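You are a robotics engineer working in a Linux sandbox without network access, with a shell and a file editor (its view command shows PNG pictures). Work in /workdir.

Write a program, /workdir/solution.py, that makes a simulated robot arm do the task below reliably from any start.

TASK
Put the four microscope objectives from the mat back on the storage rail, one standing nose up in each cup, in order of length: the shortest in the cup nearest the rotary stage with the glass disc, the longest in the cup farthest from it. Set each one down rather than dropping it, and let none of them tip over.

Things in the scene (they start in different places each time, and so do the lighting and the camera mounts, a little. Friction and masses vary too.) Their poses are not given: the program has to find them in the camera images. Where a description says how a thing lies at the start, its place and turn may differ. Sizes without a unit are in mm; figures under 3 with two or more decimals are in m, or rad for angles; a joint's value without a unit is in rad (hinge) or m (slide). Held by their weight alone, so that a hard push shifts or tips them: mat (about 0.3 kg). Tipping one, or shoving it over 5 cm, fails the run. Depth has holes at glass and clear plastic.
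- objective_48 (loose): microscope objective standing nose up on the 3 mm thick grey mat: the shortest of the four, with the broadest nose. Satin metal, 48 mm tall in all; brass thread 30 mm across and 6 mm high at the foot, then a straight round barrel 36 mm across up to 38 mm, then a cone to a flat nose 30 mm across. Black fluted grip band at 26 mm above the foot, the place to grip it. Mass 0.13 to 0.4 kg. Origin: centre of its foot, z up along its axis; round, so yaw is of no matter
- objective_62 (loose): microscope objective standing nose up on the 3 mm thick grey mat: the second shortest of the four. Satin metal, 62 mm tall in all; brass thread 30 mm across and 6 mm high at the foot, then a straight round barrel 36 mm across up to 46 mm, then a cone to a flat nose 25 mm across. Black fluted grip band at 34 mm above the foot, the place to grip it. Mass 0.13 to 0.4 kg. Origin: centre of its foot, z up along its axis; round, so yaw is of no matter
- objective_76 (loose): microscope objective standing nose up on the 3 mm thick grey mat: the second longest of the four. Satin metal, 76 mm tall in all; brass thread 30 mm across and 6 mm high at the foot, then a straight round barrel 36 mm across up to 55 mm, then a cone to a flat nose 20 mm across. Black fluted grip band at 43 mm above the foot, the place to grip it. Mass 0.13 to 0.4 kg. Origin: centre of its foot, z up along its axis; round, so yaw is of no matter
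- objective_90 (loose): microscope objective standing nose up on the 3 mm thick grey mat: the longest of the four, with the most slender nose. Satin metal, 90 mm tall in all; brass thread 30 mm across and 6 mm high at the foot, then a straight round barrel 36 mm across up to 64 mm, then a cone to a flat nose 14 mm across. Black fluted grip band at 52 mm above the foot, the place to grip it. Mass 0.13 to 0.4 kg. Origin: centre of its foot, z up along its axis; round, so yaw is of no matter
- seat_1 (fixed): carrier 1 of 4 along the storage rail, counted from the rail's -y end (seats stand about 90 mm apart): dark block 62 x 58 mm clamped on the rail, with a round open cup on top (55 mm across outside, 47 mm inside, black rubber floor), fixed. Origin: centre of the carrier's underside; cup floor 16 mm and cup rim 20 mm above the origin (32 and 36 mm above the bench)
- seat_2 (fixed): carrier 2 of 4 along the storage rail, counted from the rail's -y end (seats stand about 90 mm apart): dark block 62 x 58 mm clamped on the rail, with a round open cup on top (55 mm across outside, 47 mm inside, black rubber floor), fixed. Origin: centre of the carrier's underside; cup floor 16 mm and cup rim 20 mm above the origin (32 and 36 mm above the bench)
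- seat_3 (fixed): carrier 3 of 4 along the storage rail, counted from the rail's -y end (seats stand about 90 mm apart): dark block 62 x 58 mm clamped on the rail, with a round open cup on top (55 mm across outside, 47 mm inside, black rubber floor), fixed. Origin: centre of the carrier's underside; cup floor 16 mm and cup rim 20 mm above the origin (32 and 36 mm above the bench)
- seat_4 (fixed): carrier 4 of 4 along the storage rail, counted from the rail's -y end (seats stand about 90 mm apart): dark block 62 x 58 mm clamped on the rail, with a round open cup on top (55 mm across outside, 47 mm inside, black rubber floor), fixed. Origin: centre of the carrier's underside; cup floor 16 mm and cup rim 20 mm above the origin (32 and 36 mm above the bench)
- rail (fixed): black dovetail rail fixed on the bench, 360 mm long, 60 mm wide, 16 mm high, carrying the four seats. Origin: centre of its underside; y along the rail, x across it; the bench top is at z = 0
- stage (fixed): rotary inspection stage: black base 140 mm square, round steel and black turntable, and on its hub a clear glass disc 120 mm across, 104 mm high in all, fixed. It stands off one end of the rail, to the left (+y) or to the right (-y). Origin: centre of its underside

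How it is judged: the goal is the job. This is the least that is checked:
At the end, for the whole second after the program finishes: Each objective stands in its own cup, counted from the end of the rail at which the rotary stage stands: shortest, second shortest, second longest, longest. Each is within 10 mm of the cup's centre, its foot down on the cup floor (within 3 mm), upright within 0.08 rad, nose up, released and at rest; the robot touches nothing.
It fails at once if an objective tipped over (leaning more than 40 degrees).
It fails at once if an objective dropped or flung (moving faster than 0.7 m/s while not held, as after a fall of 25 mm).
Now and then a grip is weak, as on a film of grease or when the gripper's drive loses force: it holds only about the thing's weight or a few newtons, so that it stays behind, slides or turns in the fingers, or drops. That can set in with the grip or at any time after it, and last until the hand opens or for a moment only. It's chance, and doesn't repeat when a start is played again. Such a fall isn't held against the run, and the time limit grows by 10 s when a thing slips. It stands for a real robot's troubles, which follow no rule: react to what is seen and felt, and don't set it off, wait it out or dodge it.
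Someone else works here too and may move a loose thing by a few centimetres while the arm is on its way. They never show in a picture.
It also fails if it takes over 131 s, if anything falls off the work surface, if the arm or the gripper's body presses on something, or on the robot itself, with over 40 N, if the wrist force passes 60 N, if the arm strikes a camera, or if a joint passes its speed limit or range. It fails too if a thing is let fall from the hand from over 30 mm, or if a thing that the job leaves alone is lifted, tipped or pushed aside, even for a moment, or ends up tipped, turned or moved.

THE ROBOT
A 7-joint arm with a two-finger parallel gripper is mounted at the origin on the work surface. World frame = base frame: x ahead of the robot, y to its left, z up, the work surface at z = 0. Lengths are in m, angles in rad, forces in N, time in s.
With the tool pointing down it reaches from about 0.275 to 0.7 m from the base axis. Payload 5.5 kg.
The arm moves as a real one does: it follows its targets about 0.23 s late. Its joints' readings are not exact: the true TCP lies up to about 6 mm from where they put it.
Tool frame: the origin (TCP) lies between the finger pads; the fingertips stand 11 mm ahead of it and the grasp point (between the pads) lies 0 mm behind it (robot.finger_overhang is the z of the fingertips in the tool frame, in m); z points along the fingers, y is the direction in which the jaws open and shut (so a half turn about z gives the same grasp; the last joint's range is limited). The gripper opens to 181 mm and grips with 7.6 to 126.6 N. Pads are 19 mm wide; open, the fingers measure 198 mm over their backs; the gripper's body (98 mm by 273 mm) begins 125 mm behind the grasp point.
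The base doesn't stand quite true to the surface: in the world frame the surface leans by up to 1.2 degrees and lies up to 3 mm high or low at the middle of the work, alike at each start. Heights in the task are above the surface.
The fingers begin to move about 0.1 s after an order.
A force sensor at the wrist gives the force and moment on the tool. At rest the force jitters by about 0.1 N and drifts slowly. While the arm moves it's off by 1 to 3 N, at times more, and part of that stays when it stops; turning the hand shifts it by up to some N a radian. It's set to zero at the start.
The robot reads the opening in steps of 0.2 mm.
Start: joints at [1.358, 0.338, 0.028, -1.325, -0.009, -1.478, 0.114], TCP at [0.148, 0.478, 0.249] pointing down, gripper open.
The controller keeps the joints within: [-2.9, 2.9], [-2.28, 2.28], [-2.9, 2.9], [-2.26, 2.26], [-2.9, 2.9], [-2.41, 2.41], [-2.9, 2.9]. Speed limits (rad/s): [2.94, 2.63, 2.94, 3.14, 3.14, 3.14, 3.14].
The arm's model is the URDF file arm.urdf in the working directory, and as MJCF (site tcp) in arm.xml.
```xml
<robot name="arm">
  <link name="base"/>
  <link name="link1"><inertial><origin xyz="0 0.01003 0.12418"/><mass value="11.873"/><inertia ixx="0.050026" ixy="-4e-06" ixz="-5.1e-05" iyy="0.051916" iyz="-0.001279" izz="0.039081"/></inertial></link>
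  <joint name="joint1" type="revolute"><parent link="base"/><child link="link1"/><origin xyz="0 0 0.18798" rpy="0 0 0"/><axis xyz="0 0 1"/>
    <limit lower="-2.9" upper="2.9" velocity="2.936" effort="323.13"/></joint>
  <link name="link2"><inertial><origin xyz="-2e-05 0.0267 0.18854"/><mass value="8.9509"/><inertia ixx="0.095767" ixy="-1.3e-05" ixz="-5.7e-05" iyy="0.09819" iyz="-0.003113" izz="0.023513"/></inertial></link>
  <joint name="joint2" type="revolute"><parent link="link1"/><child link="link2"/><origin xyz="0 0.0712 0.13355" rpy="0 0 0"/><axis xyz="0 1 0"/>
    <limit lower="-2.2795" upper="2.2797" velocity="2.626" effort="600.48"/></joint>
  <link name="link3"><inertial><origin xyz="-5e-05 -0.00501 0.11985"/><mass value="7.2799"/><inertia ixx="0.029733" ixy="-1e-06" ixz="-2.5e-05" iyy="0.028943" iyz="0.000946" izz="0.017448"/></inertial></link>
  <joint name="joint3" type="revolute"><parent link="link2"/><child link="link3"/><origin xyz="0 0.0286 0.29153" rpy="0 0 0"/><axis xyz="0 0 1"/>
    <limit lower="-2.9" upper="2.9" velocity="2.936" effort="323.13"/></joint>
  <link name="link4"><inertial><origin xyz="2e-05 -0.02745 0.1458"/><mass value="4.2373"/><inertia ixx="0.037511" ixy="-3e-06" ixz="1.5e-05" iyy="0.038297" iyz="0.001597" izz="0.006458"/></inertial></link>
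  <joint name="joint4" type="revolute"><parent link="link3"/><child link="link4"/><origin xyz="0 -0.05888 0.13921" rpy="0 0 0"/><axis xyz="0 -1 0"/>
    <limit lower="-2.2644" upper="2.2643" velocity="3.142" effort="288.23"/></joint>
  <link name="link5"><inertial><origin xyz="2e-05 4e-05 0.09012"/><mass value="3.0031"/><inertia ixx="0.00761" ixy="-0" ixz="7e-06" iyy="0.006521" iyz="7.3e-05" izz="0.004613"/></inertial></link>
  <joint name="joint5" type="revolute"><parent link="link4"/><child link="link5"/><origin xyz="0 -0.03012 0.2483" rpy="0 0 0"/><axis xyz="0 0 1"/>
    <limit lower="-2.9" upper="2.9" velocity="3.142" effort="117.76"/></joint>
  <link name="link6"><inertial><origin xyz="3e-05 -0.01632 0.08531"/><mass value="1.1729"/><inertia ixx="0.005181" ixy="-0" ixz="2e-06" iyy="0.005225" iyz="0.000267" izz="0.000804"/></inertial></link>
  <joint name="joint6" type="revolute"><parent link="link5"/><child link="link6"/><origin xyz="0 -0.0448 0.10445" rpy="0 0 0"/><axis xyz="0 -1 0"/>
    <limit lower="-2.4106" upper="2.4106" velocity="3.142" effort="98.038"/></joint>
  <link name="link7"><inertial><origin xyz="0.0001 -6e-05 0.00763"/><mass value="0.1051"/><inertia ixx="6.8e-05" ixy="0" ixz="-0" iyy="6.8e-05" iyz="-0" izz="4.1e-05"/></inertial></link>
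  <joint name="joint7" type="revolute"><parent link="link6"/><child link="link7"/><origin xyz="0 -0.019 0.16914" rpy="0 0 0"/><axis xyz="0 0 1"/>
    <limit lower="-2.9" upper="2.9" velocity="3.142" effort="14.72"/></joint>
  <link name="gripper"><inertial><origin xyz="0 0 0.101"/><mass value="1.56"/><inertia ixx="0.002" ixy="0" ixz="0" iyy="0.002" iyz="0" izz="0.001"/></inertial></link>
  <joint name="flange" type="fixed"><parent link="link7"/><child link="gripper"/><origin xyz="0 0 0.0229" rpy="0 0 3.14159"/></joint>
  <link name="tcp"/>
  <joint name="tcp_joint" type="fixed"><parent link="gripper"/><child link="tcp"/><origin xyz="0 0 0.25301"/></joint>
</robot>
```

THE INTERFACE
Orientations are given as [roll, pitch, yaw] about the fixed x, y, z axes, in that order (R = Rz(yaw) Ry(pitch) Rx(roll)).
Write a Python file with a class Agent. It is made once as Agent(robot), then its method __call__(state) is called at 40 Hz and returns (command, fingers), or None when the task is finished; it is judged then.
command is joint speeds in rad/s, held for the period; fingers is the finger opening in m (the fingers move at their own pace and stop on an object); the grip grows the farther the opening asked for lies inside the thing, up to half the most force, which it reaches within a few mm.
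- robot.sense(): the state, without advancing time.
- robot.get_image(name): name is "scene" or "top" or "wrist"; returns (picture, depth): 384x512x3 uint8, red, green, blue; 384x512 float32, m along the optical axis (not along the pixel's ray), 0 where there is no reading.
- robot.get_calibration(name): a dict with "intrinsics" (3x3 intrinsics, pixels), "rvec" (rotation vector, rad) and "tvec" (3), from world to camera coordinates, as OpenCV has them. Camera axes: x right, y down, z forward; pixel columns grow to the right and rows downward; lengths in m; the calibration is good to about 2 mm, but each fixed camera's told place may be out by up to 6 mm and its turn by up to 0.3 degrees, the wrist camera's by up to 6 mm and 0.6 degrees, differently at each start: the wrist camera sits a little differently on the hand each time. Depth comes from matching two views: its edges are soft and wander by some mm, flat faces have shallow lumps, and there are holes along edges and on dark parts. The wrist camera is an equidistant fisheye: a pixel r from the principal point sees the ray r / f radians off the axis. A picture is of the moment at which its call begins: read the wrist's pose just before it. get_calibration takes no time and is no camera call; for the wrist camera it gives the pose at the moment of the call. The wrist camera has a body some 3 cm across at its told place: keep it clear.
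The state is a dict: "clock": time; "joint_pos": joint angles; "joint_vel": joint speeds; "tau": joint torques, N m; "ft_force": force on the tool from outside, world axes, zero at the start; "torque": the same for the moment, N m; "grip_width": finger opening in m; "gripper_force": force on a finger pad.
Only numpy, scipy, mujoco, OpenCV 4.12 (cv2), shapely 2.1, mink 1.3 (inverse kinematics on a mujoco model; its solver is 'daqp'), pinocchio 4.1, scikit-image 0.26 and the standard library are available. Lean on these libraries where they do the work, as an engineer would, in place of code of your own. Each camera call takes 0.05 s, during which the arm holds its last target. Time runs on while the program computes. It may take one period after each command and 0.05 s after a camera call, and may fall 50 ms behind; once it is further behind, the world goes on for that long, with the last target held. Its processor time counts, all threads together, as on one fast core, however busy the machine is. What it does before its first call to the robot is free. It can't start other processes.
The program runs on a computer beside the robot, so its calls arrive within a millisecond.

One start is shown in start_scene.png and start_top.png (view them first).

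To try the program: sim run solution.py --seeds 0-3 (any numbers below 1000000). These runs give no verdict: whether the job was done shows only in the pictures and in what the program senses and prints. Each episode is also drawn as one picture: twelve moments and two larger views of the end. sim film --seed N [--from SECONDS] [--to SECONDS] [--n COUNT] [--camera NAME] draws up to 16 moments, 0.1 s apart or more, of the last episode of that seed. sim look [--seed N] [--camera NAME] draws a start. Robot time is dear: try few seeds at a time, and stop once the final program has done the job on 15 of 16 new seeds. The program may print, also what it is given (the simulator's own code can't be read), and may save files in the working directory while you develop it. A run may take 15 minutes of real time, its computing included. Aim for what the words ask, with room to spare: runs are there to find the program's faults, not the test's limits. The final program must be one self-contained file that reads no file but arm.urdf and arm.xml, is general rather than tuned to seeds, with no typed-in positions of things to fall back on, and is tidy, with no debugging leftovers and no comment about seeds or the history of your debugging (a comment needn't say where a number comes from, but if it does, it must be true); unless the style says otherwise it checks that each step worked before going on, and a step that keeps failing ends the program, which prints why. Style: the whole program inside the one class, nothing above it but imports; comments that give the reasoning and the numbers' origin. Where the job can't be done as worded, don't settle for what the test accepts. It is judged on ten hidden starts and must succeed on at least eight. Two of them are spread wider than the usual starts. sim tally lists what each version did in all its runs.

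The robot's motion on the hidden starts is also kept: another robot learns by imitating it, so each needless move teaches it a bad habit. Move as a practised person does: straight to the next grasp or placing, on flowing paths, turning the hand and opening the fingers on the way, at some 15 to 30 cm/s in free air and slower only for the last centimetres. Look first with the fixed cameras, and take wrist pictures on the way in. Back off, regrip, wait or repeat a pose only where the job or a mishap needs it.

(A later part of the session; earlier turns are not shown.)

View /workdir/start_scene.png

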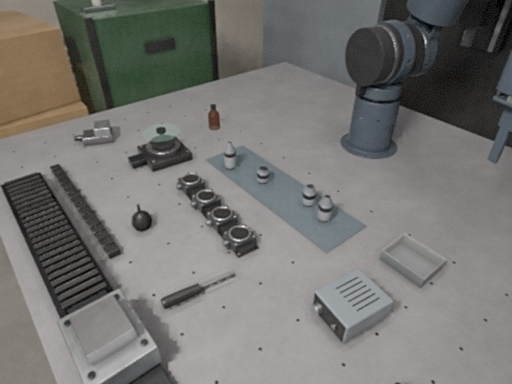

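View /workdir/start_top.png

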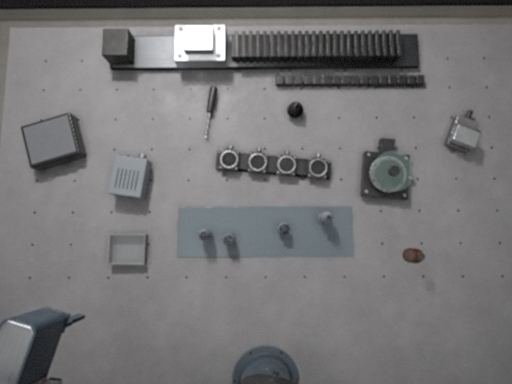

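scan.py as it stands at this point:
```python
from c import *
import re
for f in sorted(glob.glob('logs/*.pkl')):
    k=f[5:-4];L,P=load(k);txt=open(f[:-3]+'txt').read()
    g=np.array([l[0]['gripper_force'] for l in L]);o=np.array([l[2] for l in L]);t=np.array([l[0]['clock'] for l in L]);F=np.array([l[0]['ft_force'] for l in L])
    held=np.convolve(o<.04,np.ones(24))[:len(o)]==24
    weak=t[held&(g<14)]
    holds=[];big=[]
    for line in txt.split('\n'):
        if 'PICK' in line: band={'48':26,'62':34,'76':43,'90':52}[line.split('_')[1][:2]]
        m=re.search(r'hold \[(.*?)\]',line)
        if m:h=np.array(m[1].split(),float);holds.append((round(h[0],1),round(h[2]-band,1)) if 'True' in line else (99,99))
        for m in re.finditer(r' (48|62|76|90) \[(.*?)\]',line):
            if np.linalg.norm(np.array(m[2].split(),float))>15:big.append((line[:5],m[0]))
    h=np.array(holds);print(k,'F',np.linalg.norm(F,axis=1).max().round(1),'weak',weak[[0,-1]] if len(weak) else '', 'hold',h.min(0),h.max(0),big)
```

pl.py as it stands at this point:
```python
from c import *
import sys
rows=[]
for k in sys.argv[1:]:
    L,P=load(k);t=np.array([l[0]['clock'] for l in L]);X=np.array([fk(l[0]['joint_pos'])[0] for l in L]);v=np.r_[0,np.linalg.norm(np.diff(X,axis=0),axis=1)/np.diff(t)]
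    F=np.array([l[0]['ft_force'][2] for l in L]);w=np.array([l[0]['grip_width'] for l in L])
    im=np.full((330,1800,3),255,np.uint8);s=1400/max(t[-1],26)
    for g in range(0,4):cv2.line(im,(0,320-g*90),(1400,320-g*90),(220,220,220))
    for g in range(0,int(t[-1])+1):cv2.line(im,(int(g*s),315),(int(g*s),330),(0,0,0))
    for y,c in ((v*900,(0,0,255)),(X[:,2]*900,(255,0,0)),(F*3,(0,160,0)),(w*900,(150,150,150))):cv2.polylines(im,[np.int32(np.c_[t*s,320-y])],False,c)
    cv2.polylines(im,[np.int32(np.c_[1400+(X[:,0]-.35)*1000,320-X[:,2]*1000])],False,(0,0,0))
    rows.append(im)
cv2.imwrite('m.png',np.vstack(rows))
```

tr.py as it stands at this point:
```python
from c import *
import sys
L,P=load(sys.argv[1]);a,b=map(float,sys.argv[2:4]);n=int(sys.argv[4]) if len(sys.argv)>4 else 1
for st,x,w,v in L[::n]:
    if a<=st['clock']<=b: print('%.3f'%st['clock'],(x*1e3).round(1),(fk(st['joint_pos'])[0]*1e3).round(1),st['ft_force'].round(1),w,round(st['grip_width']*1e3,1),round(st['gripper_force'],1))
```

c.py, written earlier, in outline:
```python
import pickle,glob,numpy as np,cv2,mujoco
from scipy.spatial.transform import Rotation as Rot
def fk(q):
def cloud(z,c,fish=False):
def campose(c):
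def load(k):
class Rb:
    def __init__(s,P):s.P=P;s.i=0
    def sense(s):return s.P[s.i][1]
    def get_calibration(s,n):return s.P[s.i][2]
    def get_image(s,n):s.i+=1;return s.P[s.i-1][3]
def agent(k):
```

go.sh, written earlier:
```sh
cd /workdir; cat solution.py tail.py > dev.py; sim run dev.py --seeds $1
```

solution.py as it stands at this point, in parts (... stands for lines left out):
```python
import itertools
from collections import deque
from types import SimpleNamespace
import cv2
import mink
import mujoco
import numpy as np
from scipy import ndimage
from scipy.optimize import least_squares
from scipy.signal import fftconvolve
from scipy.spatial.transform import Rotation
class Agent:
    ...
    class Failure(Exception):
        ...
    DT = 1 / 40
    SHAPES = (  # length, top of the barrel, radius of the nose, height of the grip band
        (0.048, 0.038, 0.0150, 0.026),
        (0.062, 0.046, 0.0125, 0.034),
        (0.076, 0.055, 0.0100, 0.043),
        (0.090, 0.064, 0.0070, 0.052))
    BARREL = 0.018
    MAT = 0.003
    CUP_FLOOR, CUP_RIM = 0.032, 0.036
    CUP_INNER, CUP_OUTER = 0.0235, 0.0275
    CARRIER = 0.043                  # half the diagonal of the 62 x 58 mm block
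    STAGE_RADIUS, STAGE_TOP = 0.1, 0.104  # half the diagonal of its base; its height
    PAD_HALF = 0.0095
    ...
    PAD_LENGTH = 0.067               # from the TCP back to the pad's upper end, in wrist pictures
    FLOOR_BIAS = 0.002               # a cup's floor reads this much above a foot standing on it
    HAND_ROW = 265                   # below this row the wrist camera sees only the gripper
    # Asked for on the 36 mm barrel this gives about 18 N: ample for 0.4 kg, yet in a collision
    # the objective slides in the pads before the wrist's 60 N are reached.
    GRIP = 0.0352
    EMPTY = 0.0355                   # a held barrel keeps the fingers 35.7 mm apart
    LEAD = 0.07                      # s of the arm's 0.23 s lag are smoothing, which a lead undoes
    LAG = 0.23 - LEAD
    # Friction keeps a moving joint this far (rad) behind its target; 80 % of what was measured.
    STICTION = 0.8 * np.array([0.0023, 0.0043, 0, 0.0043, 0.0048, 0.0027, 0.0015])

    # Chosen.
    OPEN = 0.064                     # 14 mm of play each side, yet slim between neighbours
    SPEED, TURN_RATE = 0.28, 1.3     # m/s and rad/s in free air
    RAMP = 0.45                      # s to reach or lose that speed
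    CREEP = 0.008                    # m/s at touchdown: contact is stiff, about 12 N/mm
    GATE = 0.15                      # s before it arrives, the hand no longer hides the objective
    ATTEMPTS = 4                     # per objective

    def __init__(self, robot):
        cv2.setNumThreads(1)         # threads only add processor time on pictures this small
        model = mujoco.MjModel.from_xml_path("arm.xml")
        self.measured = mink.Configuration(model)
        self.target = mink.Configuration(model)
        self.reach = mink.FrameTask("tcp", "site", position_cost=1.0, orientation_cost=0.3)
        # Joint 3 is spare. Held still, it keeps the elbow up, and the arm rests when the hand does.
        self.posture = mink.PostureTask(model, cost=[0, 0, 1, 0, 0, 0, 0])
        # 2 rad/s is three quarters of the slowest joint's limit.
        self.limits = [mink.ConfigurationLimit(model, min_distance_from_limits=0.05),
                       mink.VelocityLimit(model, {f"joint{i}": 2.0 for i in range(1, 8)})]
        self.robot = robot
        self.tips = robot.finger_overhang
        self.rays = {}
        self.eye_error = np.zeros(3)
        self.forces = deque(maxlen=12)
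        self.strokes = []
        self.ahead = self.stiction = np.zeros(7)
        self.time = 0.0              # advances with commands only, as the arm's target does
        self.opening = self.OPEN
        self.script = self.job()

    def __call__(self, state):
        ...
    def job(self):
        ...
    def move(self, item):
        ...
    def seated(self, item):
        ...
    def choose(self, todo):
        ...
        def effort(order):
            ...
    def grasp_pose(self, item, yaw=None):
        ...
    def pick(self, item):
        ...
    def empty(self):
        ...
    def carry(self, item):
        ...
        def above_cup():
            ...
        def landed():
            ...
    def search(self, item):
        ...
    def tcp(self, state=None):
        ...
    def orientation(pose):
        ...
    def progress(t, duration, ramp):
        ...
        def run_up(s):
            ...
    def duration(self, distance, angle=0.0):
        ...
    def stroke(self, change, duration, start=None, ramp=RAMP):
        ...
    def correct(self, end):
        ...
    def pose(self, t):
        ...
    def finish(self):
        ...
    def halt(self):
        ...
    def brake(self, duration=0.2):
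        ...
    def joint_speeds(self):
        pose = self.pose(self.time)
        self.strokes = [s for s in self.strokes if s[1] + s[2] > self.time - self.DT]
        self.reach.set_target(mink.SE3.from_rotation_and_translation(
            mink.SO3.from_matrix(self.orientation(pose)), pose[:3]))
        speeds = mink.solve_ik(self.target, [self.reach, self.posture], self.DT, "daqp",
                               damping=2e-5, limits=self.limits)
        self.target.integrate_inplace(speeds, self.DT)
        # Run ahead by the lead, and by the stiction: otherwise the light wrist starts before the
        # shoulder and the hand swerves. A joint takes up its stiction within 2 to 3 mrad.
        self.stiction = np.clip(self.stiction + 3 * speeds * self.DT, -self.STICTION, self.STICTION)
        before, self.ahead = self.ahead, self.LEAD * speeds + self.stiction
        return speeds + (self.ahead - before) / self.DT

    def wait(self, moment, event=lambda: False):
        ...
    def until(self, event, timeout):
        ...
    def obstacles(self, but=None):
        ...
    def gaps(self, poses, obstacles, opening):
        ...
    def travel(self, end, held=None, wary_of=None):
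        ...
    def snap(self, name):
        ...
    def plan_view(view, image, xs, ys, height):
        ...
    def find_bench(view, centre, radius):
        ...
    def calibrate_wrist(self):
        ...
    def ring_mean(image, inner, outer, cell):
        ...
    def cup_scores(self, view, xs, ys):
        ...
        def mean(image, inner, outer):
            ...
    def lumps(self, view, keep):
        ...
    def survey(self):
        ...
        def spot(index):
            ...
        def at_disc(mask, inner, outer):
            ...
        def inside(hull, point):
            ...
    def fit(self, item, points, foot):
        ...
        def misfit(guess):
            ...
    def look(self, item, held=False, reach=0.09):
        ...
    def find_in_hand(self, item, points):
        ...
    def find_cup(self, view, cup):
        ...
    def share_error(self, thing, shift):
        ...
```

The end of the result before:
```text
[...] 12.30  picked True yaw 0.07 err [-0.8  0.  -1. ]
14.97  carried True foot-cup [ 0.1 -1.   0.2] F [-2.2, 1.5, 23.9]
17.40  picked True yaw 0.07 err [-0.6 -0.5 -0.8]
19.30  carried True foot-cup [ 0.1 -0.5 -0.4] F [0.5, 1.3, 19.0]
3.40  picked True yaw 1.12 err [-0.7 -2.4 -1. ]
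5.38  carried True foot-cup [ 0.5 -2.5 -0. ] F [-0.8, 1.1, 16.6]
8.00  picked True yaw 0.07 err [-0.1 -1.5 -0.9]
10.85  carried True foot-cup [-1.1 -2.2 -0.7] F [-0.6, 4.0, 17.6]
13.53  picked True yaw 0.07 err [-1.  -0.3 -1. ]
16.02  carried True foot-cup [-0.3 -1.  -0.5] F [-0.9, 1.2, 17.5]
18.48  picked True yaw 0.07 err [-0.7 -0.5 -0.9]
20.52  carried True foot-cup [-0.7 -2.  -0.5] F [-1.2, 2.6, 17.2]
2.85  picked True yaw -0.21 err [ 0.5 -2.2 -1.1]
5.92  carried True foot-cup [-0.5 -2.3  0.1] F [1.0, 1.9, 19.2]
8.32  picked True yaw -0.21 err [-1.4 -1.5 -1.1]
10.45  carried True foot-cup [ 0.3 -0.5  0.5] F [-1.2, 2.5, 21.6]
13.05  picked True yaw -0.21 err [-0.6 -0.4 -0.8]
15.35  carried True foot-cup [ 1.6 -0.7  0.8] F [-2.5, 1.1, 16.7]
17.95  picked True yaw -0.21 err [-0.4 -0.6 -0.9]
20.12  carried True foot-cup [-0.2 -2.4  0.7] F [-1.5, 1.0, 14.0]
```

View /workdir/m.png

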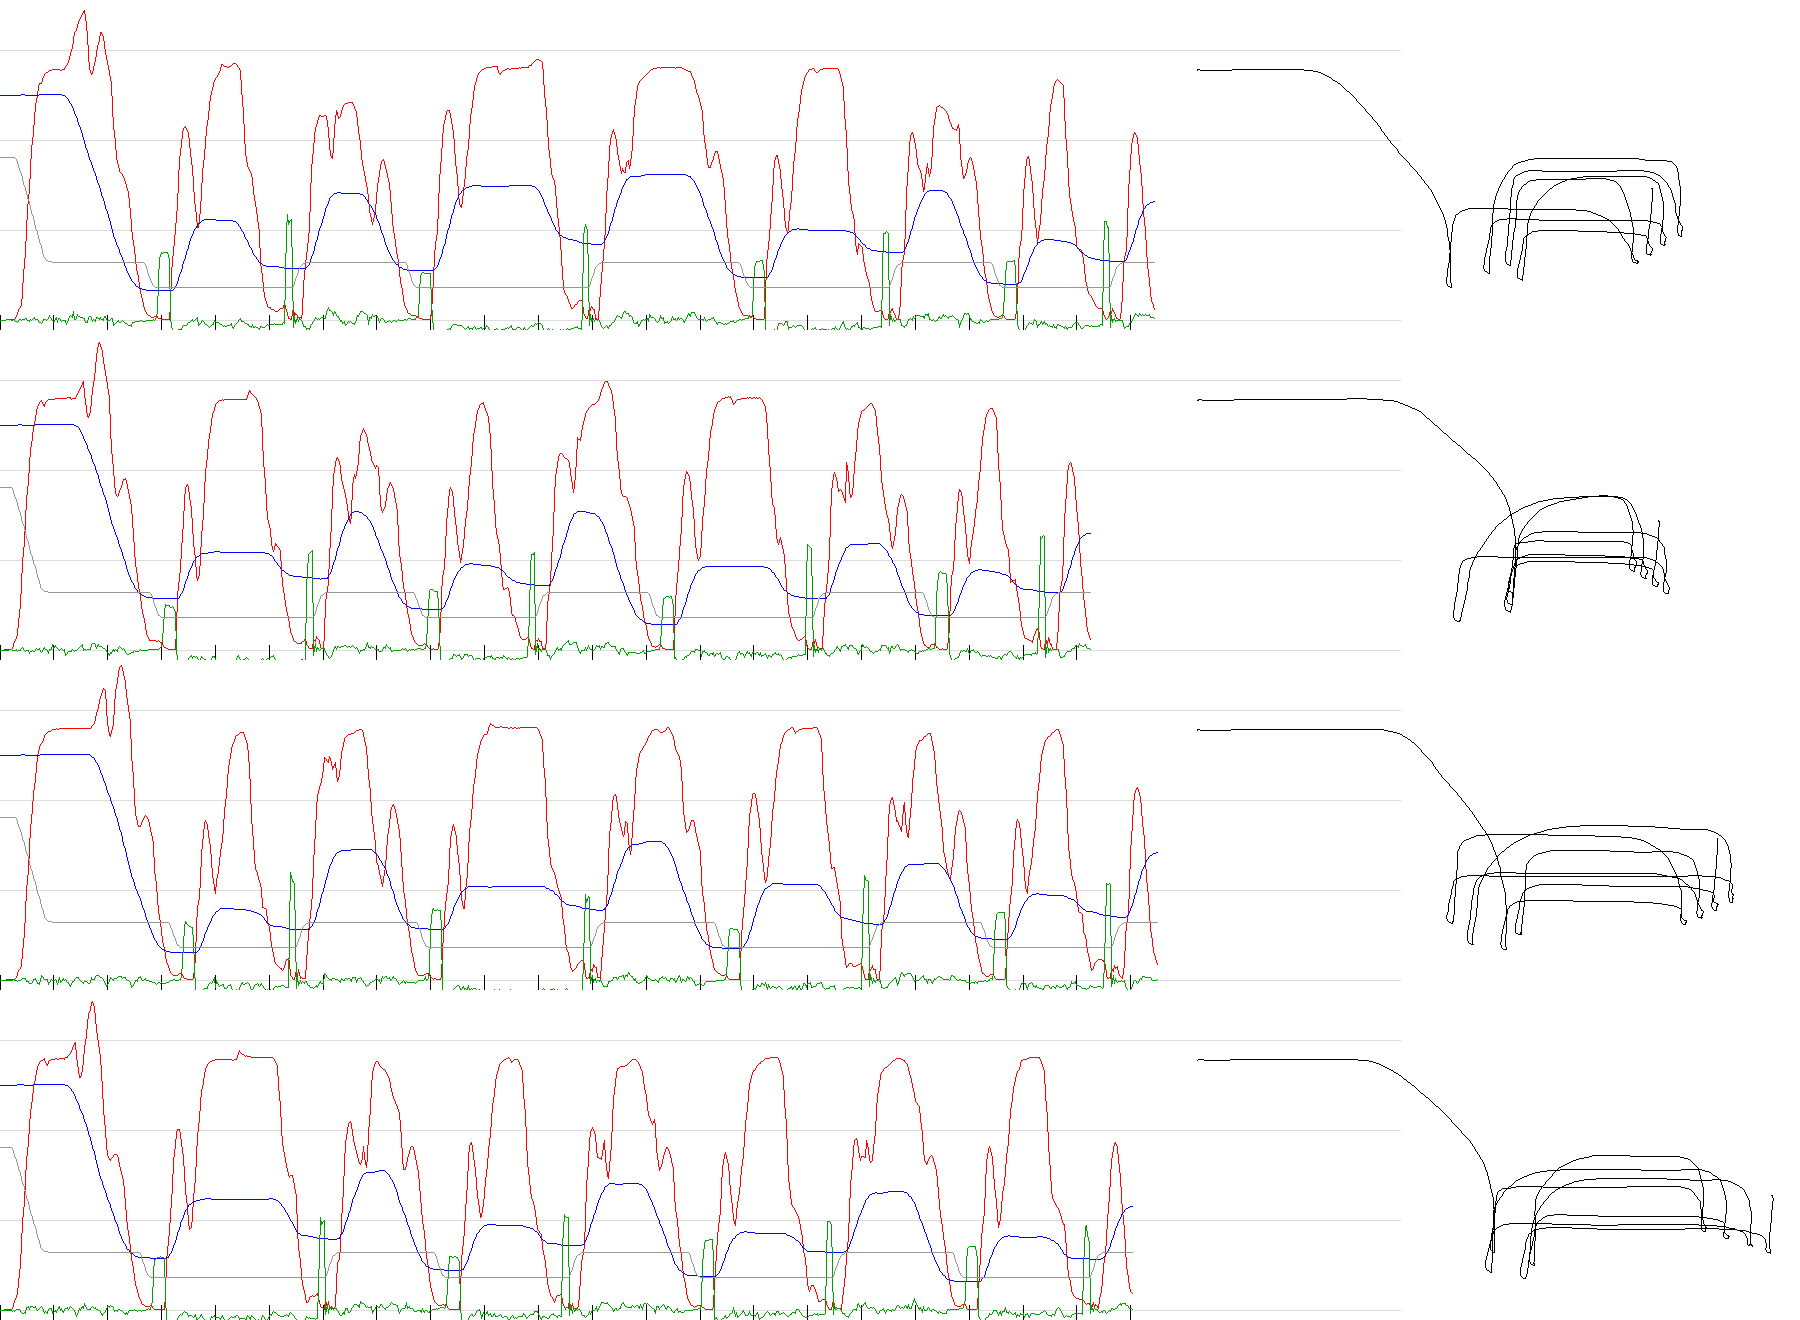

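```bash
cd /workdir; python - <<'E'
s=open('solution.py').read()
def rep(a,b):
    global s
    assert s.count(a)==1,(a,s.count(a)); s=s.replace(a,b)
def between(a,b,new):
    global s
    i=s.index(a); j=s.index(b,i) if b else len(s); s=s[:i]+new+s[j:]
between("        # Run ahead by","    def wait",'''        # Run ahead by the lead, and by the friction: otherwise the light wrist starts before the
        # shoulder and the hand swerves. The latter fades out near rest, where it would overshoot.
        before, self.ahead = self.ahead, self.LEAD * speeds + self.FRICTION * np.tanh(speeds / 0.04)
        return speeds + (self.ahead - before) / self.DT

''')
rep("self.ahead = self.stiction = np.zeros(7)","self.ahead = np.zeros(7)")
rep("STICTION = 0.8 * np.array","FRICTION = np.array")
rep("behind its target; 80 % of what was measured.","behind its target.")
rep("CREEP = 0.008                    # m/s at touchdown: contact is stiff, about 12 N/mm","CREEP = 0.007                    # m/s at touchdown: the contact is stiff")
open('solution.py','w').write(s)
E
mv logs/* old; sh go.sh 16-19 | grep -v drawn; python scan.py; K=$(ls logs/*.pkl | head -4 | sed 's/.*_//;s/.pkl//'); python pl.py $K; python tr.py $(echo $K | cut -d' ' -f1) 2.2 6.5 2; grep -h "picked\|carried" logs/*.txt
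```

View /workdir/m.png

```text
seed 16: ran (23.83 s, 0.06 s of it while the program computed)
  peaks (forces smoothed over 0.04 s; joint_speed as a share of its limit): {'wrist_N': 27.12, 'joint_speed': 0.33}
  printed:
    LOG 1799224508_20350
    All four objectives stand in their cups
    final [[1.9, 1.1, 0.4], [0.6, -1.2, 1.0], [0.1, -0.4, 0.5], [1.3, -0.7, 0.3]] [1, 1, 1, 1]
seed 17: ran (23.62 s, 0.07 s of it while the program computed)
  peaks (forces smoothed over 0.04 s; joint_speed as a share of its limit): {'wrist_N': 26.1, 'joint_speed': 0.37}
  printed:
    LOG 1799224508_20351
    All four objectives stand in their cups
    final [[0.1, -0.3, 0.9], [0.7, -1.2, 0.3], [1.2, -1.3, -0.3], [1.4, -0.0, 0.0]] [1, 1, 1, 1]
seed 18: ran (24.17 s, 0.07 s of it while the program computed)
  peaks (forces smoothed over 0.04 s; joint_speed as a share of its limit): {'wrist_N': 26.7, 'joint_speed': 0.42}
  printed:
    LOG 1799224508_20349
    All four objectives stand in their cups
    final [[0.5, 0.9, 1.0], [-0.2, -0.4, 1.2], [2.1, -0.8, 0.2], [1.1, 0.3, -0.5]] [1, 1, 1, 1]
seed 19: ran (24.13 s, 0.08 s of it while the program computed)
  peaks (forces smoothed over 0.04 s; joint_speed as a share of its limit): {'wrist_N': 29.14, 'joint_speed': 0.41}
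  printed:
    LOG 1799224508_20352
    All four objectives stand in their cups
    final [[4.7, -2.0, -0.3], [4.7, -1.4, -0.6], [4.5, -1.3, -0.6], [3.6, -1.5, -0.6]] [1, 1, 1, 1]
4 run
1799224508_20349 F 29.4 weak  hold [-1.3  0.8] [0.3 1.4] []
1799224508_20350 F 28.9 weak  hold [-1.1  0.8] [0.4 1.3] []
1799224508_20351 F 28.8 weak  hold [-1.7  0.6] [-0.2  1.3] []
1799224508_20352 F 36.2 weak  hold [-1.7  0.9] [-0.5  1.3] []
2.217 [ 359.5    4.8  249.  1261.2] [337.9  48.3 249.8] [-1.5 -1.4 -0.2] 0.064 64.0 0.0
2.267 [ 365.2   -8.   248.9 1260.9] [343.5  35.8 249.8] [-1.3  0.4  1.1] 0.064 64.0 0.0
2.317 [ 370.9  -20.8  248.2 1260.7] [349.1  23.2 249.8] [-0.3  0.3  2.3] 0.064 64.0 0.0
2.367 [ 376.7  -33.5  246.3 1260.4] [354.7  10.7 249.8] [ 0.1 -0.1  0.5] 0.064 64.0 0.0
2.417 [ 382.4  -46.3  242.7 1260.1] [360.4  -1.9 249.7] [ 1.2 -0.9  0.7] 0.064 64.0 0.0
2.467 [ 388.1  -59.1  237.3 1259.9] [366.5 -14.3 249. ] [0.2 0.7 1.9] 0.064 64.0 0.0
2.517 [ 393.8  -71.8  230.1 1259.6] [372.8 -26.8 247.3] [0.9 0.  1.6] 0.064 64.0 0.0
2.567 [ 399.6  -84.6  221.3 1259.3] [379.  -39.3 244.4] [0.2 0.8 1. ] 0.064 64.0 0.0
2.617 [ 405.3  -97.4  211.2 1259.1] [385.  -51.8 239.8] [-0.3  0.2  2. ] 0.064 64.0 0.0
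2.667 [ 411.  -110.2  200.6 1258.8] [390.8 -64.4 233.4] [0.7 0.2 0.3] 0.064 64.0 0.0
2.717 [ 416.8 -122.9  189.8 1258.5] [396.3 -76.8 225.4] [ 1.  -0.4  0.7] 0.064 64.0 0.0
2.817 [ 422.5 -135.8  179.1 1258.3] [ 406.9 -102.2  206.3] [1.  0.1 0.9] 0.064 64.0 0.0
2.867 [ 428.6 -149.   168.4 1258. ] [ 411.5 -114.1  196.7] [ 1.6 -1.   0.2] 0.064 64.0 0.0
2.917 [ 435.2 -162.7  158.  1257.7] [ 415.6 -124.4  187.9] [1.2 0.2 1.4] 0.064 64.0 0.0
2.967 [ 441.9 -176.5  147.6 1257.5] [ 420.3 -134.6  179.9] [-0.2 -0.7  0.1] 0.064 64.0 0.0
3.017 [ 448.2 -189.3  137.3 1257.2] [ 425.9 -145.6  172. ] [-0.7 -0.9 -0.9] 0.064 64.0 0.0
3.067 [ 453.4 -200.1  126.8 1257. ] [ 432.2 -157.5  163.7] [1.4 1.1 0.7] 0.064 64.0 0.0
3.117 [ 457.2 -208.3  116.2 1256.9] [ 438.7 -170.   154.7] [ 1.2 -0.2  0.7] 0.064 64.0 0.0
3.167 [ 459.8 -214.   105.4 1256.8] [ 444.8 -182.1  144.8] [ 1.6 -0.9  0.7] 0.064 64.0 0.0
3.217 [ 461.4 -217.5   94.7 1256.7] [ 449.9 -193.1  134. ] [ 0.6 -1.9  1.6] 0.064 64.0 0.0
3.317 [ 462.1 -219.2   83.9 1256.6] [ 455.7 -208.5  111.1] [-0.3 -1.6 -0.8] 0.064 64.0 0.0
3.367 [ 461.9 -220.    73.4 1256.6] [ 458.3 -213.4  101.5] [-0.3 -1.6 -0.9] 0.064 64.0 0.0
3.417 [ 461.1 -220.7   63.6 1256.6] [ 460.6 -216.9   93.4] [ 0.9 -0.8  0. ] 0.064 64.0 0.0
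3.467 [ 459.9 -221.5   55.2 1256.6] [ 461.9 -218.9   85.5] [ 0.5 -0.1  0.6] 0.064 64.0 0.0
3.517 [ 458.7 -222.4   48.4 1256.6] [ 462.  -219.9   77.2] [ 0.5 -0.4  0.2] 0.064 64.0 0.0
3.567 [ 457.9 -223.    43.3 1256.6] [ 461.2 -220.4   68.9] [-0.1 -0.3  0.6] 0.064 64.0 0.0
3.667 [ 457.5 -223.3   39.9 1256.6] [ 458.6 -221.5   54.2] [-0.4 -0.1 -0.8] 0.064 64.0 0.0
3.717 [ 457.5 -223.5   37.8 1256.6] [ 457.5 -222.    48.5] [-0.4  0.3 -0.9] 0.064 64.0 0.0
3.767 [ 457.6 -223.6   37.  1256.6] [ 456.7 -222.5   44.2] [-0.5 -0.8 -1.3] 0.064 64.0 0.0
3.817 [ 457.7 -223.6   36.8 1256.6] [ 456.4 -222.9   41. ] [-0.5 -0.7 -0.8] 0.064 64.0 0.0
3.867 [ 457.7 -223.6   36.8 1256.6] [ 456.7 -223.1   38.8] [ 0.2  0.  -0.5] 0.0352 64.0 0.0
3.917 [ 457.7 -223.6   36.8 1256.6] [ 457.1 -223.3   37.7] [-0.3 -0.1 -0.4] 0.0352 64.0 0.0
3.967 [ 457.7 -223.6   36.8 1256.6] [ 457.2 -223.4   37.3] [-0.2 -0.1 -0.3] 0.0352 62.5 0.0
4.017 [ 457.7 -223.6   36.8 1256.6] [ 457.4 -223.5   37.3] [-0. -0. -0.] 0.0352 55.1 0.0
4.067 [ 457.7 -223.6   36.8 1256.6] [ 457.5 -223.6   37.4] [ 0.   0.3 -0.2] 0.0352 45.5 0.0
4.117 [ 457.7 -223.6   36.8 1256.6] [ 457.5 -223.6   37.3] [-0.1 -0.  -0. ] 0.0352 38.8 0.0
4.167 [ 457.7 -223.6   36.8 1256.6] [ 457.6 -223.6   37.4] [-1.3  0.4 -0.1] 0.0352 36.5 0.2
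4.217 [ 457.7 -223.6   36.9 1256.6] [ 457.6 -223.6   37.4] [ 0.3  0.  -0.2] 0.0352 35.8 10.6
4.267 [ 457.7 -223.6   37.6 1256.6] [ 457.6 -223.7   37.4] [ 0.1  0.1 -0.5] 0.0352 35.6 17.1
4.317 [ 457.7 -223.6   40.  1256.6] [ 457.6 -223.6   37.4] [ 0.2  0.2 -0.5] 0.0352 35.6 18.0
4.367 [ 457.7 -223.6   44.8 1256.6] [ 457.6 -223.7   37.4] [ 0.2  0.2 -0.3] 0.0352 35.6 18.1
4.417 [ 457.7 -223.6   51.8 1256.6] [ 457.6 -223.7   37.4] [ 0.9 -0.2 -0.7] 0.0352 35.6 18.1
4.467 [ 457.7 -223.6   60.3 1256.6] [ 456.  -223.1   37.9] [-0.3 -0.3 -4.5] 0.0352 35.6 18.1
4.517 [ 457.7 -223.6   69.2 1256.6] [ 454.1 -222.6   41.1] [-1.7  0.7 -4.6] 0.0352 35.6 18.1
4.567 [ 457.7 -223.6   77.  1256.6] [ 454.4 -222.8   47.5] [-0.6  1.  -3.9] 0.0352 35.6 18.1
4.617 [ 458.  -223.1   82.9 1256.6] [ 455.9 -223.6   55.9] [ 1.   0.9 -1.7] 0.0352 35.6 18.1
4.667 [ 458.9 -221.5   86.5 1256.6] [ 457.3 -224.3   65. ] [ 0.1 -0.1 -1.7] 0.0352 35.6 18.1
4.717 [ 460.7 -218.3   87.9 1256.6] [ 458.4 -224.9   73.4] [ 0.2 -0.9 -1.8] 0.0352 35.6 18.1
4.767 [ 463.8 -213.    88.1 1256.6] [ 459.3 -225.3   80.3] [-0.8 -1.9 -1.5] 0.0352 35.6 18.1
4.817 [ 468.  -205.7   88.1 1256.6] [ 460.4 -224.6   85.2] [-1.1 -2.4 -1. ] 0.0352 35.6 18.1
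4.867 [ 473.4 -196.4   88.1 1256.6] [ 462.1 -222.    87.8] [-0.8 -1.8 -0.5] 0.0352 35.6 18.1
4.917 [ 479.6 -185.6   88.1 1256.6] [ 464.6 -217.2   88.8] [-0.1 -1.6 -1.4] 0.0352 35.6 18.1
4.967 [ 486.4 -173.8   88.1 1256.6] [ 468.4 -210.3   89.7] [-0.7 -1.5 -1.5] 0.0352 35.6 18.1
5.017 [ 493.4 -161.7   88.1 1256.6] [ 473.4 -201.6   90.2] [-1.1 -1.8 -2.1] 0.0352 35.6 18.1
5.067 [ 500.4 -149.5   88.1 1256.6] [ 479.2 -191.5   90.4] [-1.4 -0.5 -2.7] 0.0352 35.6 18.1
5.117 [ 507.4 -137.4   88.1 1256.6] [ 485.4 -180.4   90.3] [-0.5 -1.  -2.5] 0.0352 35.6 18.1
5.167 [ 514.4 -125.3   88.1 1256.6] [ 492.  -168.6   90.1] [-2.   0.2 -1.8] 0.0352 35.6 18.1
5.217 [ 521.4 -113.2   88.1 1256.6] [ 498.7 -156.6   89.9] [ 1.1 -1.  -2.8] 0.0352 35.6 18.1
5.267 [ 528.4 -101.    88.1 1256.6] [ 505.5 -144.5   89.8] [-0.3 -0.6 -3.3] 0.0352 35.6 18.1
5.317 [ 535.4  -88.9   88.1 1256.6] [ 512.4 -132.3   89.7] [ 0.7  0.1 -2.5] 0.0352 35.6 18.1
5.367 [ 542.4  -76.8   88.1 1256.6] [ 519.4 -120.1   89.7] [-0.9  0.4 -1.8] 0.0352 35.6 18.1
5.417 [ 549.4  -64.7   88.1 1256.6] [ 526.3 -107.9   89.7] [-1.1  1.1 -2.5] 0.0352 35.6 18.1
5.467 [ 556.4  -52.5   88.1 1256.6] [533.3 -95.7  89.7] [-0.7  0.7 -3.3] 0.0352 35.6 18.1
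5.517 [ 563.4  -40.4   88.1 1256.6] [540.2 -83.4  89.7] [-0.1  0.9 -2.7] 0.0352 35.6 18.1
5.567 [ 570.4  -28.3   88.1 1256.6] [547.2 -71.2  89.7] [ 1.3  0.2 -1.9] 0.0352 35.6 18.1
5.617 [ 577.4  -16.2   88.1 1256.6] [554.1 -58.9  89.7] [ 0.3 -0.7 -2.8] 0.0352 35.6 18.1
5.667 [ 584.4   -4.    88.1 1256.6] [561.1 -46.7  89.8] [ 1.  -1.2 -2.4] 0.0352 35.6 18.1
5.717 [ 591.4    8.1   88.1 1256.6] [568.  -34.4  89.8] [ 0.3 -1.8 -1.7] 0.0352 35.6 18.1
5.767 [ 598.1   19.8   88.1 1256.6] [575.  -22.1  89.8] [ 0.5 -1.3 -2.4] 0.0352 35.6 18.1
5.817 [ 604.2   30.4   88.1 1256.6] [581.9  -9.8  89.8] [-0.4 -0.5 -2.8] 0.0352 35.6 18.1
5.867 [ 609.4   39.4   88.1 1256.6] [588.8   2.4  89.8] [-0.5  0.7 -2.7] 0.0352 35.6 18.1
5.967 [ 613.5   46.6   87.4 1256.6] [601.6  25.1  89.4] [ 0.5  1.3 -1.7] 0.0352 35.6 18.1
6.017 [ 616.4   52.3   85.1 1256.6] [606.5  34.2  88.8] [ 0.9  2.3 -2.2] 0.0352 35.6 18.1
6.067 [ 618.4   56.5   81.1 1256.6] [610.1  41.4  88.1] [-0.   0.7 -2.5] 0.0352 35.6 18.1
6.117 [ 619.4   59.3   76.4 1256.6] [613.4  47.5  87.2] [ 0.   1.  -1.4] 0.0352 35.6 18.1
6.167 [ 619.8   60.9   72.4 1256.6] [616.5  52.6  85.4] [ 0.8  1.5 -1.9] 0.0352 35.6 18.1
6.217 [ 619.9   61.6   70.  1256.6] [617.   56.3  82.1] [ 0.4  1.8 -1.9] 0.0352 35.6 18.0
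6.317 [ 619.9   61.8   69.  1256.6] [618.8  60.6  73.9] [-0.4  0.4 -3.1] 0.0352 35.6 18.1
6.367 [ 619.9   61.8   68.7 1256.6] [620.1  61.7  71.2] [-0.5  0.  -3.6] 0.0352 35.6 18.1
6.417 [ 619.9   61.7   68.4 1256.6] [621.   62.1  69.7] [-0.1  0.3 -2.5] 0.0352 35.6 18.1
6.467 [ 619.9   61.7   68.  1256.6] [621.1  62.   69. ] [-0.  -0.  -2.5] 0.0352 35.6 18.1
4.22  picked True yaw 1.26 err [-0.1 -0.   0.5]
6.87  carried True foot-cup [0.5 0.  0.2] F [-1.1, 0.0, 3.7]
9.22  picked True yaw 0.56 err [ 1.2 -0.1  1. ]
11.47  carried True foot-cup [1.9 0.2 0. ] F [-0.4, 1.5, 7.0]
13.79  picked True yaw 0.56 err [ 0.9 -0.9  0.9]
16.79  carried True foot-cup [ 0.4  1.7 -0.3] F [-1.8, 1.0, 11.9]
19.44  picked True yaw 0.56 err [ 1.4 -0.6  0.6]
21.87  carried True foot-cup [ 1.9  0.3 -0.2] F [0.0, 1.5, 6.5]
2.93  picked True yaw 0.07 err [ 0.3 -0.5  0.9]
5.76  carried True foot-cup [ 0.9  0.3 -0.2] F [-1.0, 3.0, 17.2]
8.36  picked True yaw 0.07 err [-0.1 -1.5  0.8]
10.93  carried True foot-cup [0.6 1.  0.7] F [-2.1, 2.5, 16.0]
13.31  picked True yaw 0.31 err [ 1.2 -0.9  0.9]
15.86  carried True foot-cup [1.4 1.6 0.8] F [-2.2, 2.9, 20.9]
18.86  picked True yaw 0.31 err [ 1.1 -1.5  1.2]
21.56  carried True foot-cup [ 0.6 -0.3  0.8] F [-2.7, 1.6, 16.9]
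3.20  picked True yaw -0.49 err [-0.3 -0.2  0.5]
5.92  carried True foot-cup [ 0.5 -0.8  0.1] F [0.2, 0.4, 3.8]
8.25  picked True yaw -0.31 err [ 1.2 -0.9  1. ]
10.60  carried True foot-cup [0.9 0.2 0.4] F [-0.8, 1.3, 8.2]
13.28  picked True yaw -0.31 err [ 1.5 -0.3  1.2]
15.88  carried True foot-cup [1.5 0.4 0. ] F [-0.6, 3.0, 22.5]
18.55  picked True yaw -0.31 err [1.3 0.3 1. ]
21.35  carried True foot-cup [ 0.9 -0.4 -0.2] F [0.3, 0.5, 2.9]
2.96  picked True yaw 0.21 err [ 0.4 -0.9  0.7]
5.88  carried True foot-cup [ 3.   0.2 -0.2] F [-0.0, 0.7, 3.1]
8.51  picked True yaw 0.21 err [1.2 0.1 1. ]
11.18  carried True foot-cup [ 2.5  0.2 -0.2] F [-1.3, 0.5, 6.0]
13.98  picked True yaw 0.03 err [ 1.2 -1.   1.1]
16.51  carried True foot-cup [ 3.2 -0.2 -0.3] F [3.0, 3.0, 22.6]
19.16  picked True yaw 0.03 err [ 1.1 -1.1  1.2]
21.81  carried True foot-cup [ 3.2 -1.2 -0.4] F [2.9, 1.4, 12.8]
```

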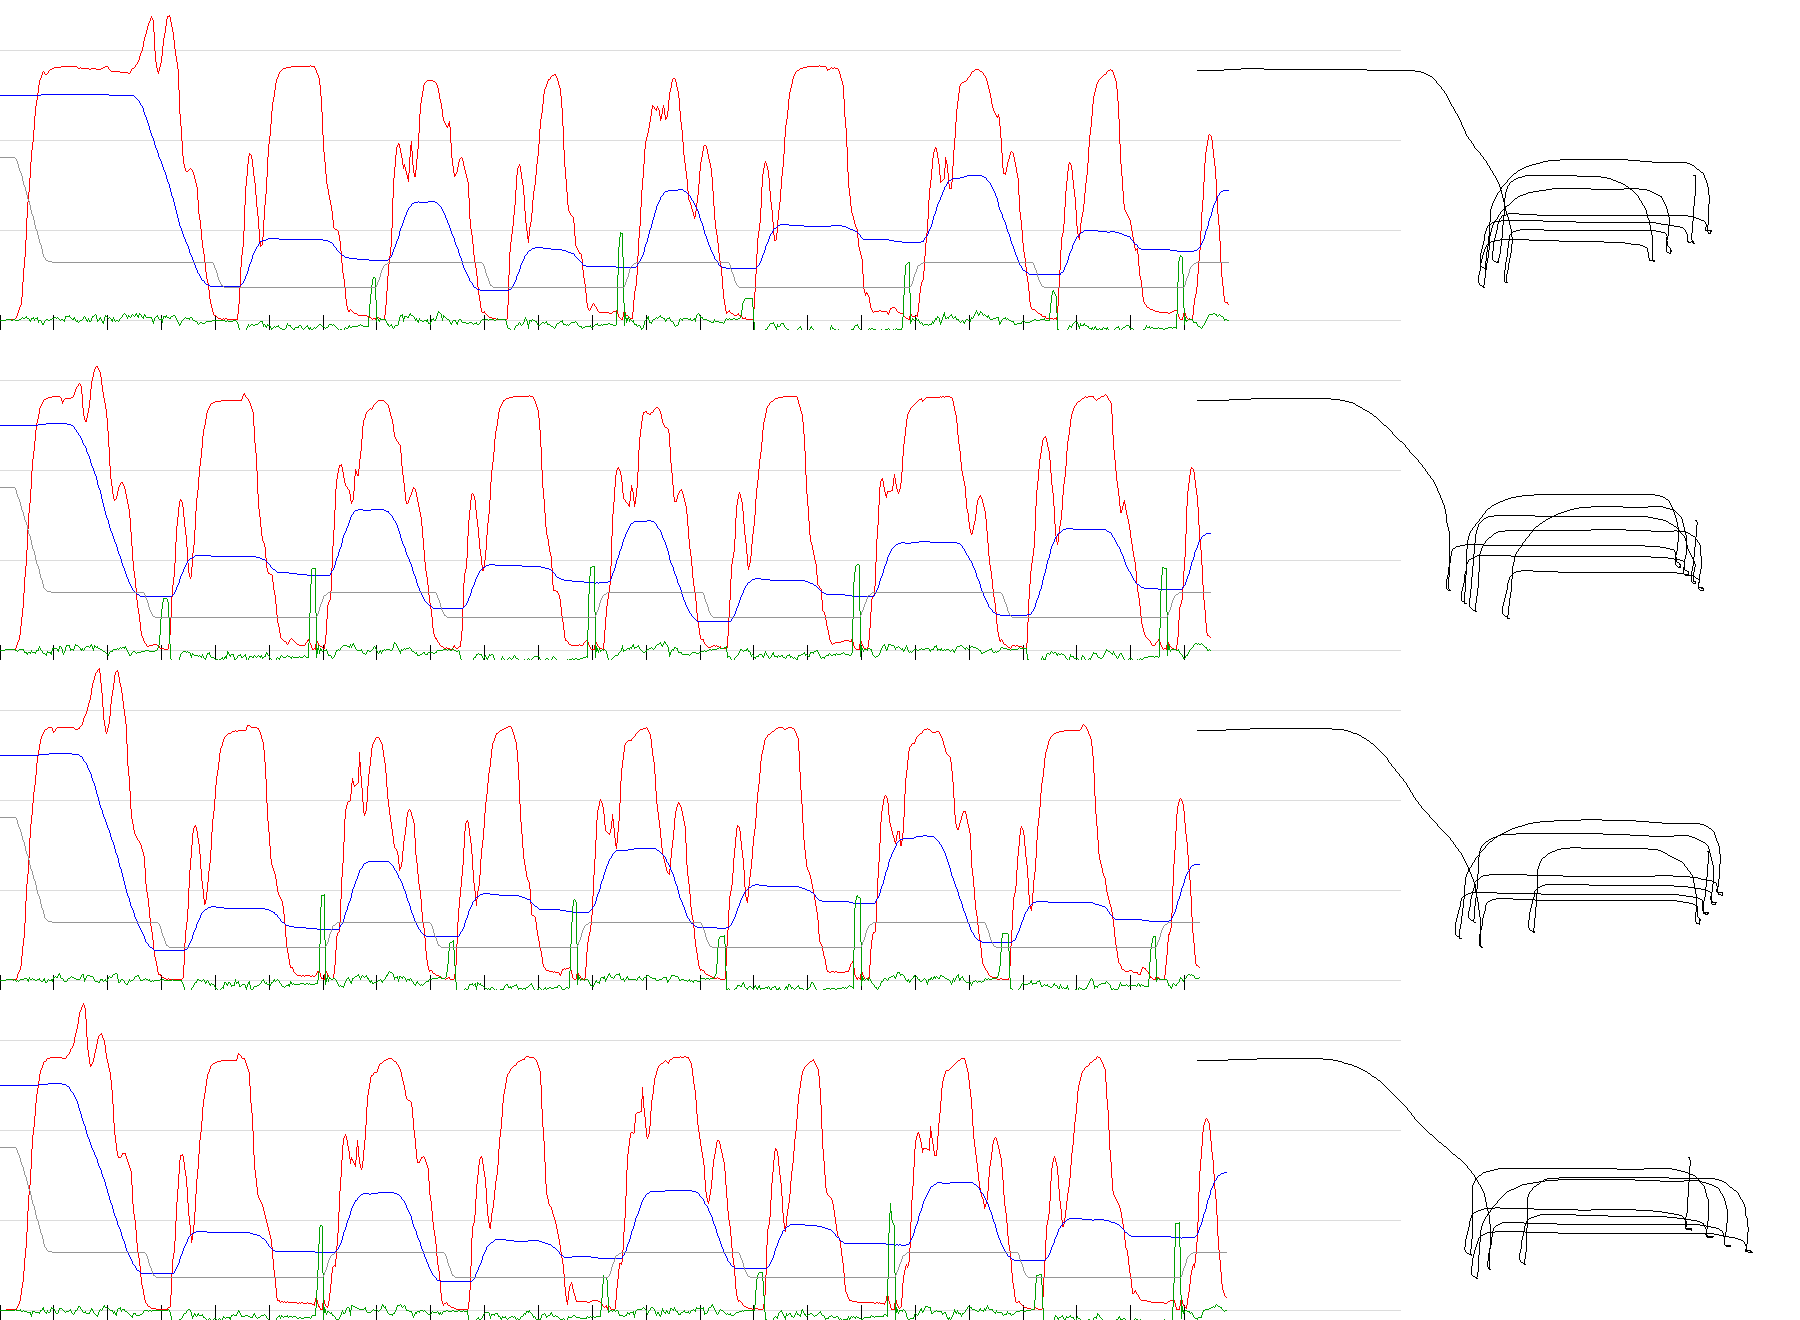

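```bash
cd /workdir; cat > d3.py <<'E'
from c import *
from scipy.optimize import least_squares
import re,solution
res=[]
orig=solution.Agent.fit
def fit(self,item,points,foot):
    r=orig(self,item,points,foot)
    if r is None: return r
    lean=np.arctan2(.018-item.nose,item.length-item.shoulder)
    side = points[(points[:, 2] < foot[2] + item.length - 0.007)& (np.linalg.norm(points[:, :2] - foot[:2], axis=1) > item.nose - 0.001)]
    side=side[::len(side)//300+1].astype(float)
    def mis(g):
        above=side[:,2]-g[2]-item.shoulder
        rad=np.linalg.norm(side[:,:2]-g[:2]-np.outer(above,g[3:]),axis=1)-.018
        return np.maximum(rad,rad*np.cos(lean)+above*np.sin(lean))
    o=least_squares(mis,np.r_[r-[0,0,.003],0,0],loss='cauchy',f_scale=.001,x_scale=[.001]*3+[.05]*2,xtol=1e-4,max_nfev=15)
    held=abs(foot[0])<.05
    res.append((held,item.length,0 if held else np.linalg.norm(foot[:2]-self.tcp()[0][:2]),*o.x[3:],foot[2]>.02))
    return r
solution.Agent.fit=fit
for f in sorted(glob.glob('logs/*.pkl'))+sorted(glob.glob('old/*.pkl'))[-0:0]:
    k=f[5:-4];a,r,P,L=agent(k);gate=[]
    for line in open(f[:-3]+'txt'):
        if 'PICK' in line: it=[i for i in a.items if i.name in line][0]
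        if 'carried' in line: it.foot=it.cup.floor.copy()
        m=re.search(r'pic (\d+)',line)
        if m:
            r.i=int(m[1]);a.state=P[r.i][1];h='hold' in line
            if h and not hasattr(it,'hold'):it.hold=np.array([0,0,it.band])
            a.look(it,h)
R=np.array(res)
for L in (.048,.062,.076,.09):
    for n,m in (('held',R[:,0]==1),('near',(R[:,0]==0)&(R[:,2]<.04)&(R[:,5]==0)),('nearcup',(R[:,0]==0)&(R[:,2]<.04)&(R[:,5]==1)),('far',R[:,2]>.04)):
        Q=R[m&(R[:,1]==L)];print(L,n,len(Q),Q[:,3:5].mean(0),Q[:,3:5].std(0),abs(Q[:,3:5]).max(0))
E
python d3.py; for f in logs/*.txt old/*.txt; do grep -B2 picked $f | grep -c False; done | tr '\n' ' '; python tr.py 20352 4.9 6.3 2
```

```text
0.048 held 8 [ 0.0517 -0.0002] [0.018  0.0129] [0.0839 0.0218]
0.048 near 8 [ 0.1081 -0.005 ] [0.0307 0.0602] [0.1697 0.1065]
0.048 nearcup 4 [ 0.0784 -0.0075] [0.0304 0.0359] [0.1287 0.0681]
0.048 far 21 [-0.0139  0.028 ] [0.0498 0.0801] [0.1253 0.2151]
0.062 held 8 [0.0253 0.0048] [0.0174 0.0124] [0.0422 0.0258]
0.062 near 8 [0.0338 0.0137] [0.0181 0.0424] [0.0572 0.0942]
0.062 nearcup 4 [0.0418 0.0147] [0.0124 0.0197] [0.0558 0.0472]
0.062 far 16 [-0.0172  0.0001] [0.0454 0.0576] [0.0859 0.1085]
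0.076 held 8 [0.0143 0.0089] [0.0097 0.0089] [0.0266 0.0297]
0.076 near 8 [ 0.0246 -0.0128] [0.0169 0.0124] [0.0468 0.0245]
0.076 nearcup 4 [ 0.0126 -0.0019] [0.0115 0.0037] [0.0302 0.0076]
0.076 far 16 [ 0.0055 -0.013 ] [0.0304 0.0399] [0.0605 0.0815]
0.09 held 8 [0.0045 0.0099] [0.0125 0.0109] [0.0271 0.0281]
0.09 near 8 [0.0084 0.0016] [0.0172 0.0125] [0.0303 0.0248]
0.09 nearcup 4 [ 0.0107 -0.0026] [0.013  0.0127] [0.0324 0.0181]
0.09 far 13 [-0.0029  0.0078] [0.0112 0.0205] [0.0209 0.0402]
0 0 0 0 0 0 1 0 0 1 0 0 0 0 0 0 0 0 0 0 4.983 [677.5 -19.1  67.1 209.4] [674.4 -17.6  72.5] [ 1.3 -1.2 -3. ] 0.0352 35.6 18.1
5.033 [677.5 -19.2  66.7 209.4] [674.2 -18.5  68.6] [ 0.3 -0.1 -4.3] 0.0352 35.6 18.1
5.083 [677.5 -19.2  66.4 209.4] [674.6 -18.9  65.8] [ 0.5 -0.5 -4.1] 0.0352 35.6 18.1
5.133 [677.5 -19.2  66.  209.4] [675.1 -18.9  64.7] [ 0.2  0.3 -3.5] 0.0352 35.6 18.1
5.183 [677.5 -19.2  65.7 209.4] [675.6 -19.   64.7] [ 0.4  0.2 -1.8] 0.0352 35.6 18.1
5.233 [677.5 -19.2  65.3 209.4] [676.  -19.   64.7] [ 0.3  0.6 -1.8] 0.0352 35.6 18.1
5.283 [677.5 -19.2  65.  209.4] [676.5 -19.   64.7] [ 0.6  0.7 -2. ] 0.0352 35.6 18.1
5.333 [677.5 -19.2  64.6 209.4] [676.9 -19.   64.7] [ 0.4  0.1 -1.9] 0.0352 35.6 18.1
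5.383 [677.5 -19.2  64.2 209.4] [677.4 -19.   64.7] [ 0.4 -0.  -2.3] 0.0352 35.6 18.1
5.433 [677.5 -19.2  63.9 209.4] [677.8 -19.   64.7] [ 0.2  0.  -2.4] 0.0352 35.6 18.1
5.483 [677.5 -19.2  63.5 209.4] [678.2 -19.   64.7] [ 0.3 -0.  -2.3] 0.0352 35.6 18.1
5.533 [677.5 -19.2  63.2 209.4] [678.6 -19.   64.7] [ 0.   0.3 -2.7] 0.0352 35.6 18.1
5.583 [677.5 -19.2  62.8 209.4] [679.  -19.   64.7] [ 0.1  0.2 -2.5] 0.0352 35.6 18.1
5.633 [677.5 -19.2  62.4 209.4] [679.4 -19.   64.7] [-0.1 -0.2 -2.8] 0.0352 35.6 18.1
5.683 [677.5 -19.2  62.1 209.4] [679.8 -19.   64.7] [ 0.1 -0.1 -2.5] 0.0352 35.6 18.1
5.733 [677.5 -19.2  61.7 209.4] [680.1 -19.   64.7] [ 0.2  0.1 -2.6] 0.0352 35.6 18.1
5.783 [677.5 -19.2  61.3 209.4] [680.5 -19.   64.7] [ 0.  -0.1 -2.7] 0.0352 35.6 18.1
5.833 [677.5 -19.2  61.  209.4] [680.7 -19.   64.6] [ 0.3 -0.2 -1.8] 0.0352 35.6 18.1
5.883 [677.5 -19.2  61.1 209.4] [680.3 -19.   64.1] [-0.   0.7  3.1] 0.064 35.6 18.1
5.933 [677.5 -19.2  63.8 209.4] [680.4 -19.   64. ] [-1.2  2.8 27.2] 0.064 35.6 18.0
5.983 [677.5 -19.2  64.2 209.4] [680.4 -19.   63.9] [-1.3  2.8 27.9] 0.064 35.6 18.1
6.033 [677.5 -19.2  64.8 209.4] [680.3 -19.   63.8] [-0.   0.3  0.7] 0.064 40.3 0.0
6.083 [677.5 -19.2  67.1 209.4] [680.3 -19.   63.8] [-0.1  0.6 -0.6] 0.064 49.1 0.0
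6.133 [677.5 -19.2  71.6 209.4] [679.6 -19.   63.8] [ 0.8  0.1 -1.2] 0.064 58.1 0.0
6.183 [677.5 -19.2  78.5 209.4] [677.5 -19.1  63.7] [ 0.8  0.5 -1.9] 0.064 62.0 0.0
6.233 [677.5 -19.1  87.3 209.4] [675.4 -19.3  64.7] [-0.7  0.2 -2.4] 0.064 63.3 0.0
6.283 [677.1 -19.   97.  209.4] [674.7 -19.4  68.5] [-0.6 -0.1 -3.3] 0.064 63.7 0.0
```

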